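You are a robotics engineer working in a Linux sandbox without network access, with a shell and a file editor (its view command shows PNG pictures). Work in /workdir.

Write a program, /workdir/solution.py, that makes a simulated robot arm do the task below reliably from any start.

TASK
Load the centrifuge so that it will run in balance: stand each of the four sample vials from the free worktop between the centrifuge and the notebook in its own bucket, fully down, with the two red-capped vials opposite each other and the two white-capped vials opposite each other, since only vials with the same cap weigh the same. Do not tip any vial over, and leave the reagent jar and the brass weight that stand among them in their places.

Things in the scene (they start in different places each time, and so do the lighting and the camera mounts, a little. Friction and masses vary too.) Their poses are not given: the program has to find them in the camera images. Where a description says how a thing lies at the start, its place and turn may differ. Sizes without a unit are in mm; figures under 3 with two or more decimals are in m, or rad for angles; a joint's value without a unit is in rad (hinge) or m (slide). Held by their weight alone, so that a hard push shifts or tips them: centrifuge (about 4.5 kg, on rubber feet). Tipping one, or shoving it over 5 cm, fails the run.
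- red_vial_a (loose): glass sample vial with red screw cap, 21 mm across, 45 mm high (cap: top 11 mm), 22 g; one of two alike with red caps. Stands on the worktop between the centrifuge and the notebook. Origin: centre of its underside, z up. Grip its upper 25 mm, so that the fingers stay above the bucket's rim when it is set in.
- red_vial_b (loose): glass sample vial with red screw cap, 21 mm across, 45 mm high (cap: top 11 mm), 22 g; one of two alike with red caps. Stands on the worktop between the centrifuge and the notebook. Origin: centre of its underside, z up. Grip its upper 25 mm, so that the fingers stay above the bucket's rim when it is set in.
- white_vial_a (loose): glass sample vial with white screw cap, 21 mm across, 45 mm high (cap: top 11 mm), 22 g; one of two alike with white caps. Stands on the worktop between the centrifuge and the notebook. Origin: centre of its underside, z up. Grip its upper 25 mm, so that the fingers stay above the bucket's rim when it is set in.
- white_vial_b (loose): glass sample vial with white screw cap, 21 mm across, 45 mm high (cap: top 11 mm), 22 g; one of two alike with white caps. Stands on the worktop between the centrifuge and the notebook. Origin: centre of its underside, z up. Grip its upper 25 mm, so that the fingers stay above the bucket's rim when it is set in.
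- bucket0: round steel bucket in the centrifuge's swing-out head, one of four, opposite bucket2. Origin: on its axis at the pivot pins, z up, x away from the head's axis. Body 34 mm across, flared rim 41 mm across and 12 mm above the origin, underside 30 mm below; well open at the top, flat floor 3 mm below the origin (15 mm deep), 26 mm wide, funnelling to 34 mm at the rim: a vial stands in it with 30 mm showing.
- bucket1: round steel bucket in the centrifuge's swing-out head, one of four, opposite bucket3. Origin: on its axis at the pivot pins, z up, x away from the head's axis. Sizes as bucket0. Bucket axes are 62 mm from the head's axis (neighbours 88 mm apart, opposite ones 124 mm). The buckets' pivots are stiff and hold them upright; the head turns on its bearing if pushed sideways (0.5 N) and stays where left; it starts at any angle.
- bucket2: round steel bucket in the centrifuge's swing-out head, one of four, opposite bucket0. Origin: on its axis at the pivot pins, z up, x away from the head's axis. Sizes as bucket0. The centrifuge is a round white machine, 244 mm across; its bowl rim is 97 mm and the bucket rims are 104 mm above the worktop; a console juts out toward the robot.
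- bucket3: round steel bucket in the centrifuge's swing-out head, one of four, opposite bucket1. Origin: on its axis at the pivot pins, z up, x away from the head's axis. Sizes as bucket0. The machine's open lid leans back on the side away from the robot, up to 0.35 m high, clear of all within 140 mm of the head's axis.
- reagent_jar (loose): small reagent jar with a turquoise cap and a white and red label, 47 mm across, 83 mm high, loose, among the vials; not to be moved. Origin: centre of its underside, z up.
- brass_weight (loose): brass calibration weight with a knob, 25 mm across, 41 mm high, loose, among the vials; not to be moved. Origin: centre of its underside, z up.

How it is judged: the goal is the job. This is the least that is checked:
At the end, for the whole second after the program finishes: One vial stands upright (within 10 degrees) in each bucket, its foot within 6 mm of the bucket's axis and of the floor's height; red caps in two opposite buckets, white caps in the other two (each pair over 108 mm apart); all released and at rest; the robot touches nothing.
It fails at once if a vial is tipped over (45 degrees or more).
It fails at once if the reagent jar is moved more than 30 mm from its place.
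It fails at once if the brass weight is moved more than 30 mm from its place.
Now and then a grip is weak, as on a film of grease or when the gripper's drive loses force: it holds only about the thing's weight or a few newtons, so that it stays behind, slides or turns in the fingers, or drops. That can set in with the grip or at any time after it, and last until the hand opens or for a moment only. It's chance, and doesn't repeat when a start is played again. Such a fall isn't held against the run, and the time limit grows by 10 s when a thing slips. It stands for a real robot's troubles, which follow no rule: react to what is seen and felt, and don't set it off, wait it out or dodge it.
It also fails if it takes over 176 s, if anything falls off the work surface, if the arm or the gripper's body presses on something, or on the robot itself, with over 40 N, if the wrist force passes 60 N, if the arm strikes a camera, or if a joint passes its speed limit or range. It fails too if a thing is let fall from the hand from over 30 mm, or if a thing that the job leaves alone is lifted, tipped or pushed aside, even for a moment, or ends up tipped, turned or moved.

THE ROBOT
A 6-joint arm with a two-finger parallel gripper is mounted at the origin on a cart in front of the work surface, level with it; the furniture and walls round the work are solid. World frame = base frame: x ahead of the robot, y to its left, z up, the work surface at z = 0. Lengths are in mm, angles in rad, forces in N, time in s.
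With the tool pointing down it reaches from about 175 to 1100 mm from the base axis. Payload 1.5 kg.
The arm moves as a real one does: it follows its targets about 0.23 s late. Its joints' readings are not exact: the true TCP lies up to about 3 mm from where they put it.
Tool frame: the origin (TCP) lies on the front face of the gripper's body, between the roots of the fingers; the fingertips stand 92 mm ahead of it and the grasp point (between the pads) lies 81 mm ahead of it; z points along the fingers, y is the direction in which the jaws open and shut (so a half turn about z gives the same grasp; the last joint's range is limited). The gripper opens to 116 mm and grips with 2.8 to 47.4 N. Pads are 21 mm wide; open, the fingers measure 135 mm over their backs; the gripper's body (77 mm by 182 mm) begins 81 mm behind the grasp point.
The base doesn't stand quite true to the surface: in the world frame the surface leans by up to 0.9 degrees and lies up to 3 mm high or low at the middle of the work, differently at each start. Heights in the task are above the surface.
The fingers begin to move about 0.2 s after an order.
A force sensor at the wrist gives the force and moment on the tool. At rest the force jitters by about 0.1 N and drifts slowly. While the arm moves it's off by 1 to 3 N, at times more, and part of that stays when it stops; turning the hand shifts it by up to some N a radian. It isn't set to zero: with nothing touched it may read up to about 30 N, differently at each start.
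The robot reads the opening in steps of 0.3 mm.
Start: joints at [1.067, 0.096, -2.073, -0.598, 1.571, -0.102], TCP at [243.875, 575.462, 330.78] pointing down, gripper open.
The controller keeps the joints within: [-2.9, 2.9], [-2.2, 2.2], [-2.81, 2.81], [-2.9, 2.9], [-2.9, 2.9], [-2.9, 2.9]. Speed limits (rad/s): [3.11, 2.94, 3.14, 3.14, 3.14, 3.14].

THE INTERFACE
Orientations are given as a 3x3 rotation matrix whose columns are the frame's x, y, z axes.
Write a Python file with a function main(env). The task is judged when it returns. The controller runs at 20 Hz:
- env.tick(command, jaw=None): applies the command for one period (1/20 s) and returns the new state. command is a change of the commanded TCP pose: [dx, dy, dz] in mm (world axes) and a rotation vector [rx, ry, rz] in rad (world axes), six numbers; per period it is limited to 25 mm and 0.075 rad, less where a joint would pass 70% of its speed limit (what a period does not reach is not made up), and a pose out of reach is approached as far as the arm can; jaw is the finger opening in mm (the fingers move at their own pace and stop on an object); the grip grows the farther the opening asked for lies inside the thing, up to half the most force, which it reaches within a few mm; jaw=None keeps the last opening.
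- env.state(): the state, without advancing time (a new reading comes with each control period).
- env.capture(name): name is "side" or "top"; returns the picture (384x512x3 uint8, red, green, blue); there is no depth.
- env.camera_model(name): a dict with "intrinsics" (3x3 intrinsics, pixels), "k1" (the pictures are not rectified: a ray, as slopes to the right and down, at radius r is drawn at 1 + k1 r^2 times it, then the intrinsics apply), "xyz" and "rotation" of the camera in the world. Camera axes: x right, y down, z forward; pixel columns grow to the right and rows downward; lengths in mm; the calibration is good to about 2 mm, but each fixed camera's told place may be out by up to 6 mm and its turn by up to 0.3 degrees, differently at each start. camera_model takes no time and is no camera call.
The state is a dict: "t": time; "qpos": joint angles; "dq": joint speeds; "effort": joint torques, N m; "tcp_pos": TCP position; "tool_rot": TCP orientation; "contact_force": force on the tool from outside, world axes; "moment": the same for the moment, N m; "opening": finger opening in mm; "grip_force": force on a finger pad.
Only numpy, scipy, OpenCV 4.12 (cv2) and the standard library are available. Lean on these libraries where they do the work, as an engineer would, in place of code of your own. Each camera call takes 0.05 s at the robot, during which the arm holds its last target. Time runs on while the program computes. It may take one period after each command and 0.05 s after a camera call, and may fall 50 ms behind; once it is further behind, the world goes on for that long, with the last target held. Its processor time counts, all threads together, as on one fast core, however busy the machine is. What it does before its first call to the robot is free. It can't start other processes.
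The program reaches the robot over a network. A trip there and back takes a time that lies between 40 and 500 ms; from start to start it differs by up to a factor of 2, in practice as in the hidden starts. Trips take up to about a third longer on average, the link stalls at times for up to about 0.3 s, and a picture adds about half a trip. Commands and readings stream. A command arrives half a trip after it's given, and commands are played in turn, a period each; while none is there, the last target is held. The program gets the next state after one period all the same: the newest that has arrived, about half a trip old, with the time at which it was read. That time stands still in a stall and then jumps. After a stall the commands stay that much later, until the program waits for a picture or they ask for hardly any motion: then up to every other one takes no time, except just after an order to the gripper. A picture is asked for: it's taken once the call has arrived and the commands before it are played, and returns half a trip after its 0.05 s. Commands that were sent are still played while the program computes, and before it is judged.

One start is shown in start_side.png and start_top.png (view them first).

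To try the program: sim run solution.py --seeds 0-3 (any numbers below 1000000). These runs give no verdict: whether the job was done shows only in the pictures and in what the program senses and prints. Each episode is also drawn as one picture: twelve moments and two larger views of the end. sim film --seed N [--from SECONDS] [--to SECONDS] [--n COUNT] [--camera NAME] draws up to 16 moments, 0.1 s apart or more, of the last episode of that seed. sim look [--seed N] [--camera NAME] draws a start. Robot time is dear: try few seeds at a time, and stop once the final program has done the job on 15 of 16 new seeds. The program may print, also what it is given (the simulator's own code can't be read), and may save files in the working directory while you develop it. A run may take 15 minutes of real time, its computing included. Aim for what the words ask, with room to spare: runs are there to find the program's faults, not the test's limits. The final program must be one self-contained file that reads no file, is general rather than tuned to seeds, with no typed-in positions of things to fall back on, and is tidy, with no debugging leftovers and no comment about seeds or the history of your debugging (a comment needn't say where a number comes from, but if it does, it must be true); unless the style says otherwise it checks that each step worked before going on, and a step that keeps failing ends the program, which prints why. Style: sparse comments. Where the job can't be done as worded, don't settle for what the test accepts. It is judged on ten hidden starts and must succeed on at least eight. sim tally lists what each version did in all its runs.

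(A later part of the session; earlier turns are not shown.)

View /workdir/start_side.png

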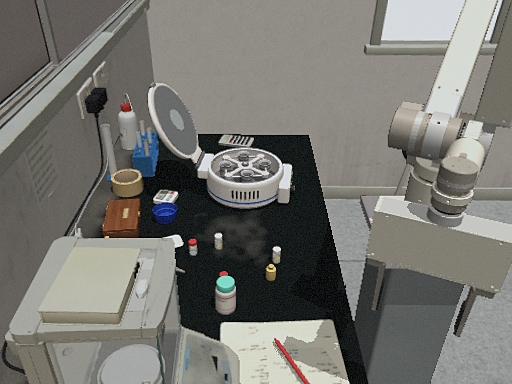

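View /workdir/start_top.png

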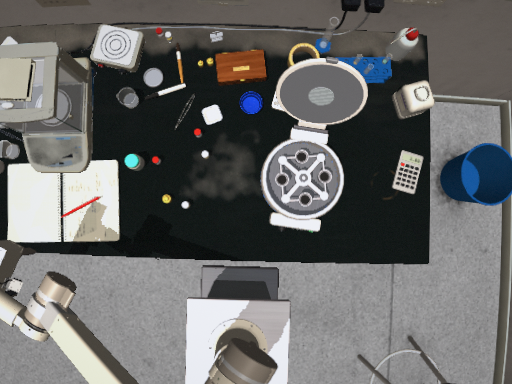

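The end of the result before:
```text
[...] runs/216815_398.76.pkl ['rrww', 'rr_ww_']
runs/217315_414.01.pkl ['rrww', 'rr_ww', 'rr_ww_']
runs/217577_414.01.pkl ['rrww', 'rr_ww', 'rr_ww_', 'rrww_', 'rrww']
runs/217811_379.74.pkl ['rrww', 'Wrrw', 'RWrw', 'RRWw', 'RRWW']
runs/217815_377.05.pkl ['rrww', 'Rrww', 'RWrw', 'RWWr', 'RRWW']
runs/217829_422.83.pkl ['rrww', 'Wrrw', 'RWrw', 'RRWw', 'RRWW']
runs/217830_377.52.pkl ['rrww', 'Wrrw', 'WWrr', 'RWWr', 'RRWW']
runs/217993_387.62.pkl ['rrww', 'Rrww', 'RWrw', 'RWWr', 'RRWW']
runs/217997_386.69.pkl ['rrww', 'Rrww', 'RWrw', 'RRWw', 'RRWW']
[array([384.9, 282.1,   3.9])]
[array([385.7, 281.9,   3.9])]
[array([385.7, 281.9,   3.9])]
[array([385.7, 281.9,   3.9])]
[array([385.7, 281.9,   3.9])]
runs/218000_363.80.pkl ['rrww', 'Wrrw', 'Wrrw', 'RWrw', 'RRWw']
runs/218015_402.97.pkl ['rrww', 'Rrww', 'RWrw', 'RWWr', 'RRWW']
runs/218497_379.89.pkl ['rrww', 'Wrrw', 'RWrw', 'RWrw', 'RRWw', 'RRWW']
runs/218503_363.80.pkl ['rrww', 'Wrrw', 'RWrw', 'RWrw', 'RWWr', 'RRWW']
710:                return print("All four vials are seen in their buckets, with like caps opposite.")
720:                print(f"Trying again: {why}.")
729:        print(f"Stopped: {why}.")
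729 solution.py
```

```bash
cd /workdir; sim run solution.py --seeds 100-107
```

```text
seed 100: ran (120.22 s, 1.07 s of it while the program computed)
  peaks (forces smoothed over 0.04 s; joint_speed as a share of its limit): {'wrist_N': 14.84, 'joint_speed': 0.29}
  printed:
    Trying again: the grip gave, so the vial was put back.
    All four vials are seen in their buckets, with like caps opposite.
seed 101: ran (137.49 s, 1.08 s of it while the program computed)
  peaks (forces smoothed over 0.04 s; joint_speed as a share of its limit): {'wrist_N': 23.21, 'joint_speed': 0.29}
  printed:
    Trying again: the grip gave, so the vial was put back.
    Trying again: the vial slipped from the fingers.
    All four vials are seen in their buckets, with like caps opposite.
seed 102: ran (98.46 s, 0.98 s of it while the program computed)
  peaks (forces smoothed over 0.04 s; joint_speed as a share of its limit): {'wrist_N': 16.52, 'joint_speed': 0.29}
  printed:
    All four vials are seen in their buckets, with like caps opposite.
seed 103: ran (100.37 s, 0.83 s of it while the program computed)
  peaks (forces smoothed over 0.04 s; joint_speed as a share of its limit): {'wrist_N': 15.87, 'joint_speed': 0.42}
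  printed:
    All four vials are seen in their buckets, with like caps opposite.
seed 104: ran (107.48 s, 1.02 s of it while the program computed)
  peaks (forces smoothed over 0.04 s; joint_speed as a share of its limit): {'wrist_N': 13.62, 'joint_speed': 0.29}
  printed:
    All four vials are seen in their buckets, with like caps opposite.
seed 105: ran (98.87 s, 1.05 s of it while the program computed)
  peaks (forces smoothed over 0.04 s; joint_speed as a share of its limit): {'wrist_N': 15.06, 'joint_speed': 0.29}
  printed:
    All four vials are seen in their buckets, with like caps opposite.
seed 106: ran (128.24 s, 0.92 s of it while the program computed)
  peaks (forces smoothed over 0.04 s; joint_speed as a share of its limit): {'wrist_N': 17.47, 'joint_speed': 0.31}
  printed:
    Trying again: the grip gave, so the vial was put back.
    All four vials are seen in their buckets, with like caps opposite.
seed 107: ran (100.84 s, 0.76 s of it while the program computed)
  peaks (forces smoothed over 0.04 s; joint_speed as a share of its limit): {'wrist_N': 11.92, 'joint_speed': 0.29}
  printed:
    All four vials are seen in their buckets, with like caps opposite.
seed 100 drawn, picture: /workdir/pics/film_43_100.png
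seed 101 drawn, picture: /workdir/pics/film_43_101.png
seed 102 drawn, picture: /workdir/pics/film_43_102.png
seed 103 drawn, picture: /workdir/pics/film_43_103.png
seed 104 drawn, picture: /workdir/pics/film_43_104.png
seed 105 drawn, picture: /workdir/pics/film_43_105.png
seed 106 drawn, picture: /workdir/pics/film_43_106.png
seed 107 drawn, picture: /workdir/pics/film_43_107.png
8 run
```

```bash
cd /workdir; cat > ends.py <<'E'
import cv2,sys,glob,numpy as np
T=[]
for s in sys.argv[1:]:
    im=cv2.imread(sorted(glob.glob(f'pics/film_*_{s}.png'))[-1]); H=im.shape[0]-450
    a=cv2.resize(im[H+130:H+320,130:490],None,fx=1.6,fy=1.6,interpolation=cv2.INTER_CUBIC); b=cv2.resize(im[H+130:H+270,830:1000],(370,304),interpolation=cv2.INTER_CUBIC)
    t=np.hstack([a,b]); cv2.putText(t,s,(5,20),0,.7,(0,255,0),2); T.append(t)
cv2.imwrite('a.png',np.vstack([np.hstack(T[i:i+2]) for i in range(0,len(T),2)]))
E
python3 ends.py 100 101 102 103 104 105 106 107
```

View /workdir/a.png

View /workdir/pics/film_43_101.png

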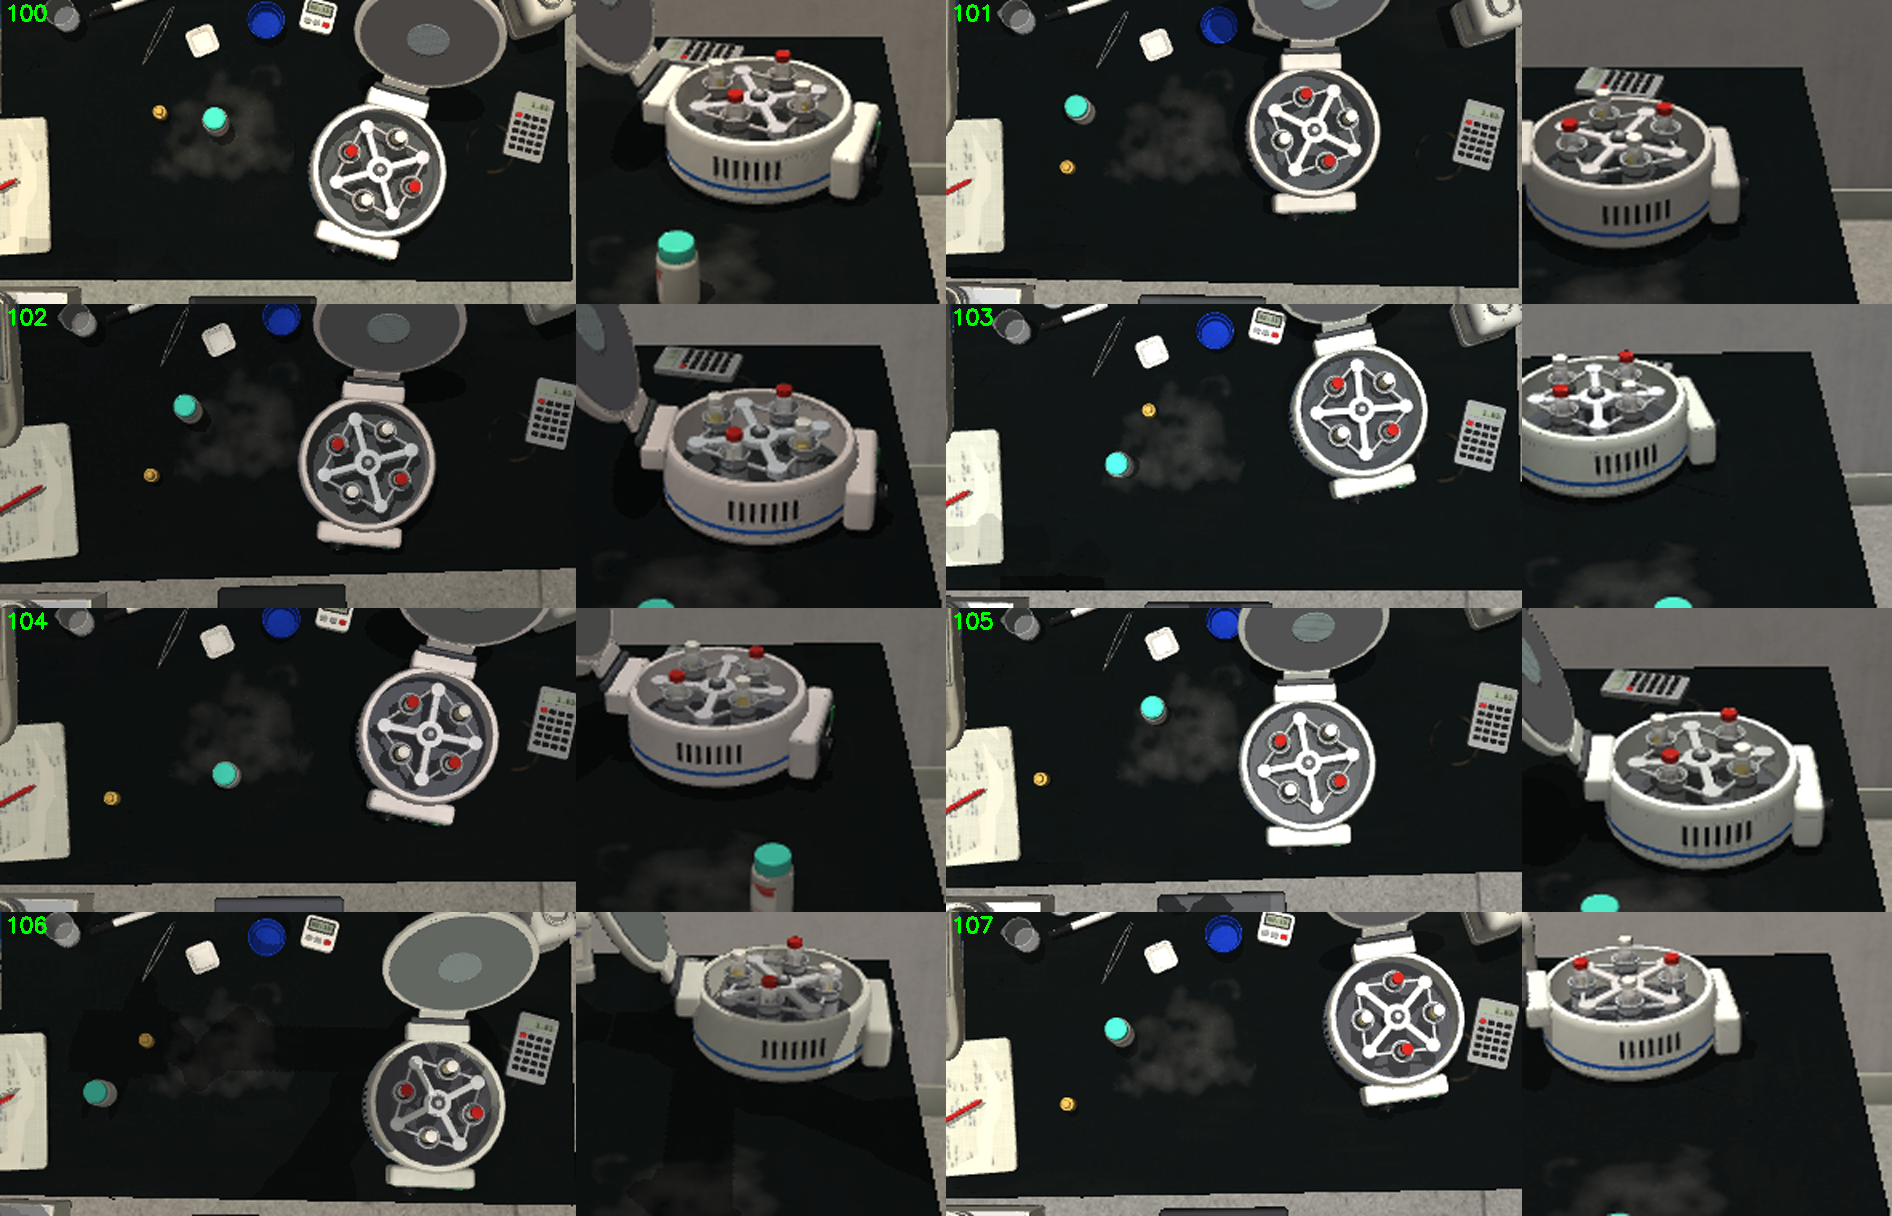

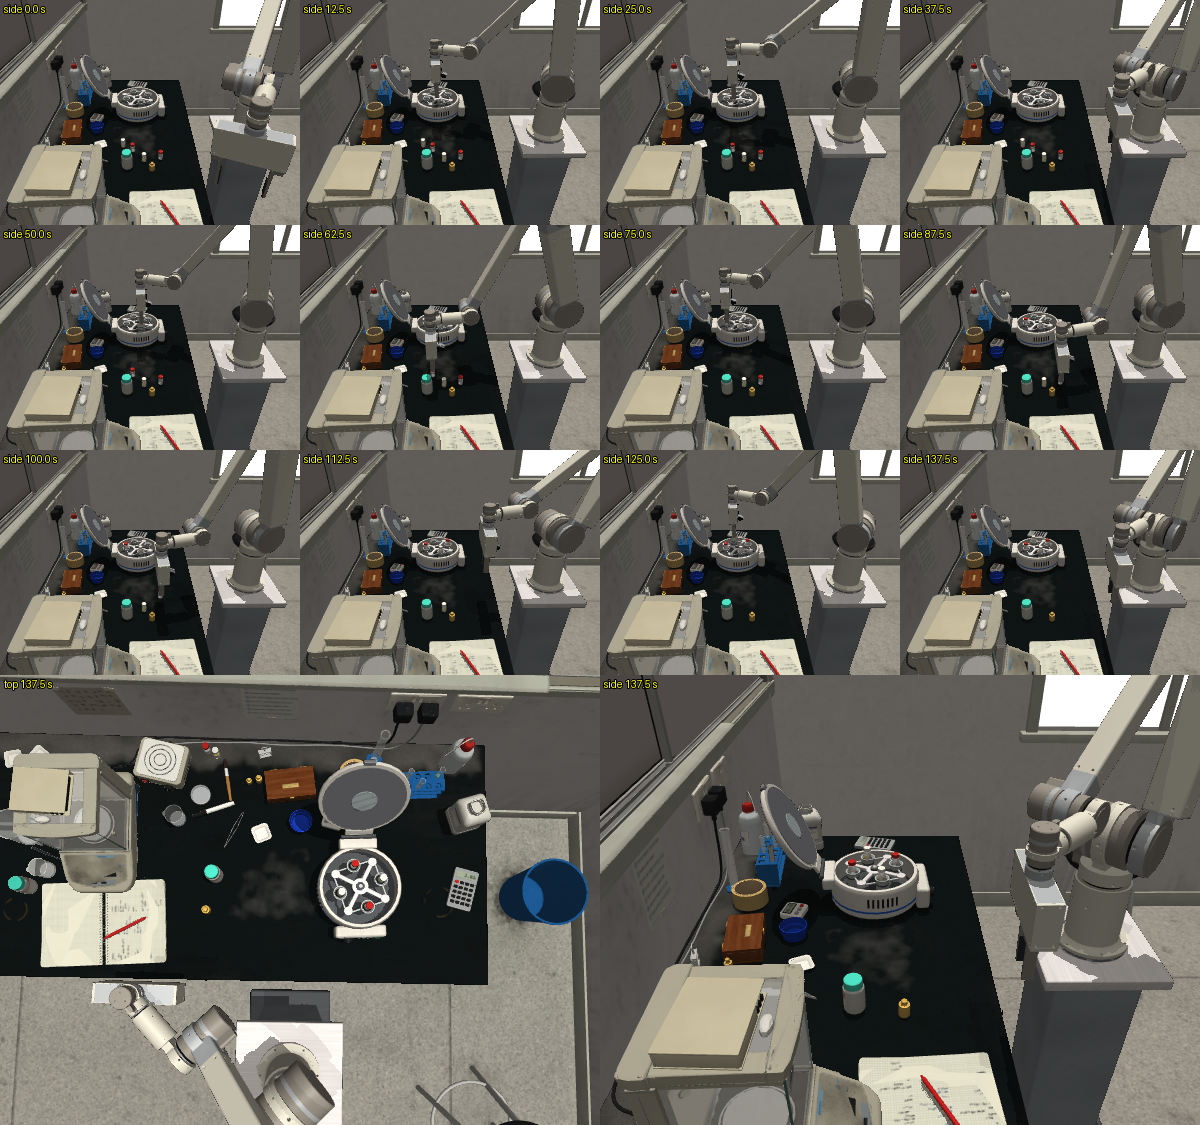

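```bash
cd /workdir; sim film --seed 101 --from 84 --to 114 --n 16 --camera side; sim run solution.py --seeds 108-115; python3 ends.py 108 109 110 111 112 113 114 115
```

View /workdir/a.png

```text
picture: /workdir/pics/part_3_101.png
seed 108: ran (101.87 s, 0.97 s of it while the program computed)
  peaks (forces smoothed over 0.04 s; joint_speed as a share of its limit): {'wrist_N': 11.88, 'joint_speed': 0.29}
  printed:
    All four vials are seen in their buckets, with like caps opposite.
seed 109: ran (98.03 s, 0.98 s of it while the program computed)
  peaks (forces smoothed over 0.04 s; joint_speed as a share of its limit): {'wrist_N': 17.1, 'joint_speed': 0.29}
  printed:
    All four vials are seen in their buckets, with like caps opposite.
seed 110: ran (108.43 s, 0.81 s of it while the program computed)
  peaks (forces smoothed over 0.04 s; joint_speed as a share of its limit): {'wrist_N': 13.69, 'joint_speed': 0.29}
  printed:
    All four vials are seen in their buckets, with like caps opposite.
seed 111: stopped at 17.60 s: the force at the wrist passed 60 N (17.6 s, 0.62 s of it while the program computed)
  peaks (forces smoothed over 0.04 s; joint_speed as a share of its limit): {'wrist_N': 60.89, 'joint_speed': 0.29}
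seed 112: ran (104.12 s, 0.82 s of it while the program computed)
  peaks (forces smoothed over 0.04 s; joint_speed as a share of its limit): {'wrist_N': 14.83, 'joint_speed': 0.29}
  printed:
    All four vials are seen in their buckets, with like caps opposite.
seed 113: ran (121.22 s, 0.85 s of it while the program computed)
  peaks (forces smoothed over 0.04 s; joint_speed as a share of its limit): {'wrist_N': 11.65, 'joint_speed': 0.29}
  printed:
    Trying again: the grip gave, so the vial was put back.
    All four vials are seen in their buckets, with like caps opposite.
seed 114: ran (99.29 s, 0.88 s of it while the program computed)
  peaks (forces smoothed over 0.04 s; joint_speed as a share of its limit): {'wrist_N': 17.04, 'joint_speed': 0.46}
  printed:
    All four vials are seen in their buckets, with like caps opposite.
seed 115: ran (119.07 s, 0.61 s of it while the program computed)
  peaks (forces smoothed over 0.04 s; joint_speed as a share of its limit): {'wrist_N': 12.68, 'joint_speed': 0.29}
  printed:
    Trying again: the grip gave, so the vial was put back.
    All four vials are seen in their buckets, with like caps opposite.
seed 108 drawn, picture: /workdir/pics/film_51_108.png
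seed 109 drawn, picture: /workdir/pics/film_51_109.png
seed 110 drawn, picture: /workdir/pics/film_51_110.png
seed 111 drawn, picture: /workdir/pics/film_51_111.png
seed 112 drawn, picture: /workdir/pics/film_51_112.png
seed 113 drawn, picture: /workdir/pics/film_51_113.png
seed 114 drawn, picture: /workdir/pics/film_51_114.png
seed 115 drawn, picture: /workdir/pics/film_51_115.png
8 run
```

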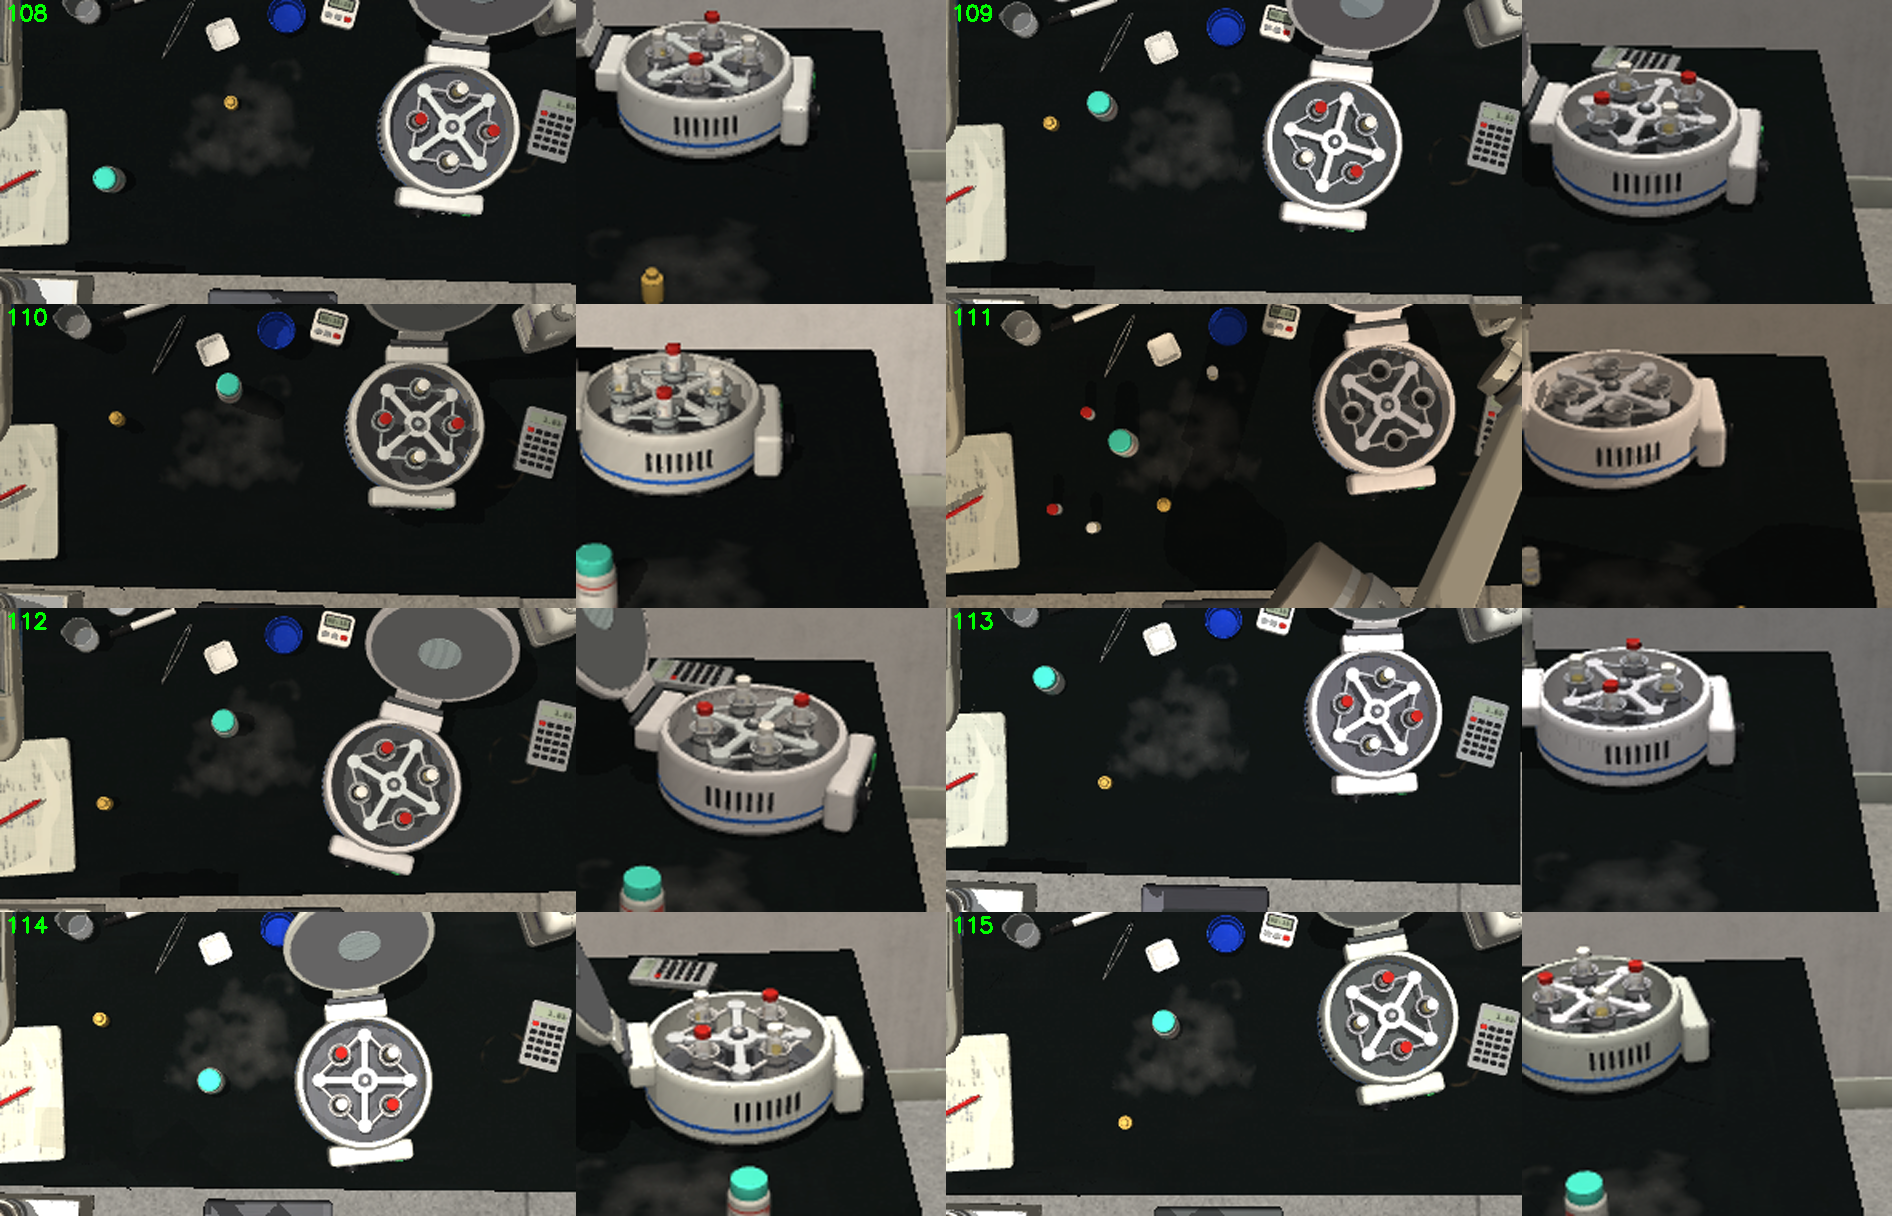

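```bash
cd /workdir; sim look --seed 111 --camera top; ls -t pics | head -3
```

View /workdir/pics/film_51_111.png

View /workdir/pics/part_3_101.png

```text
picture: /workdir/pics/look_1.png
look_1.png
film_51_115.png
film_51_114.png
```

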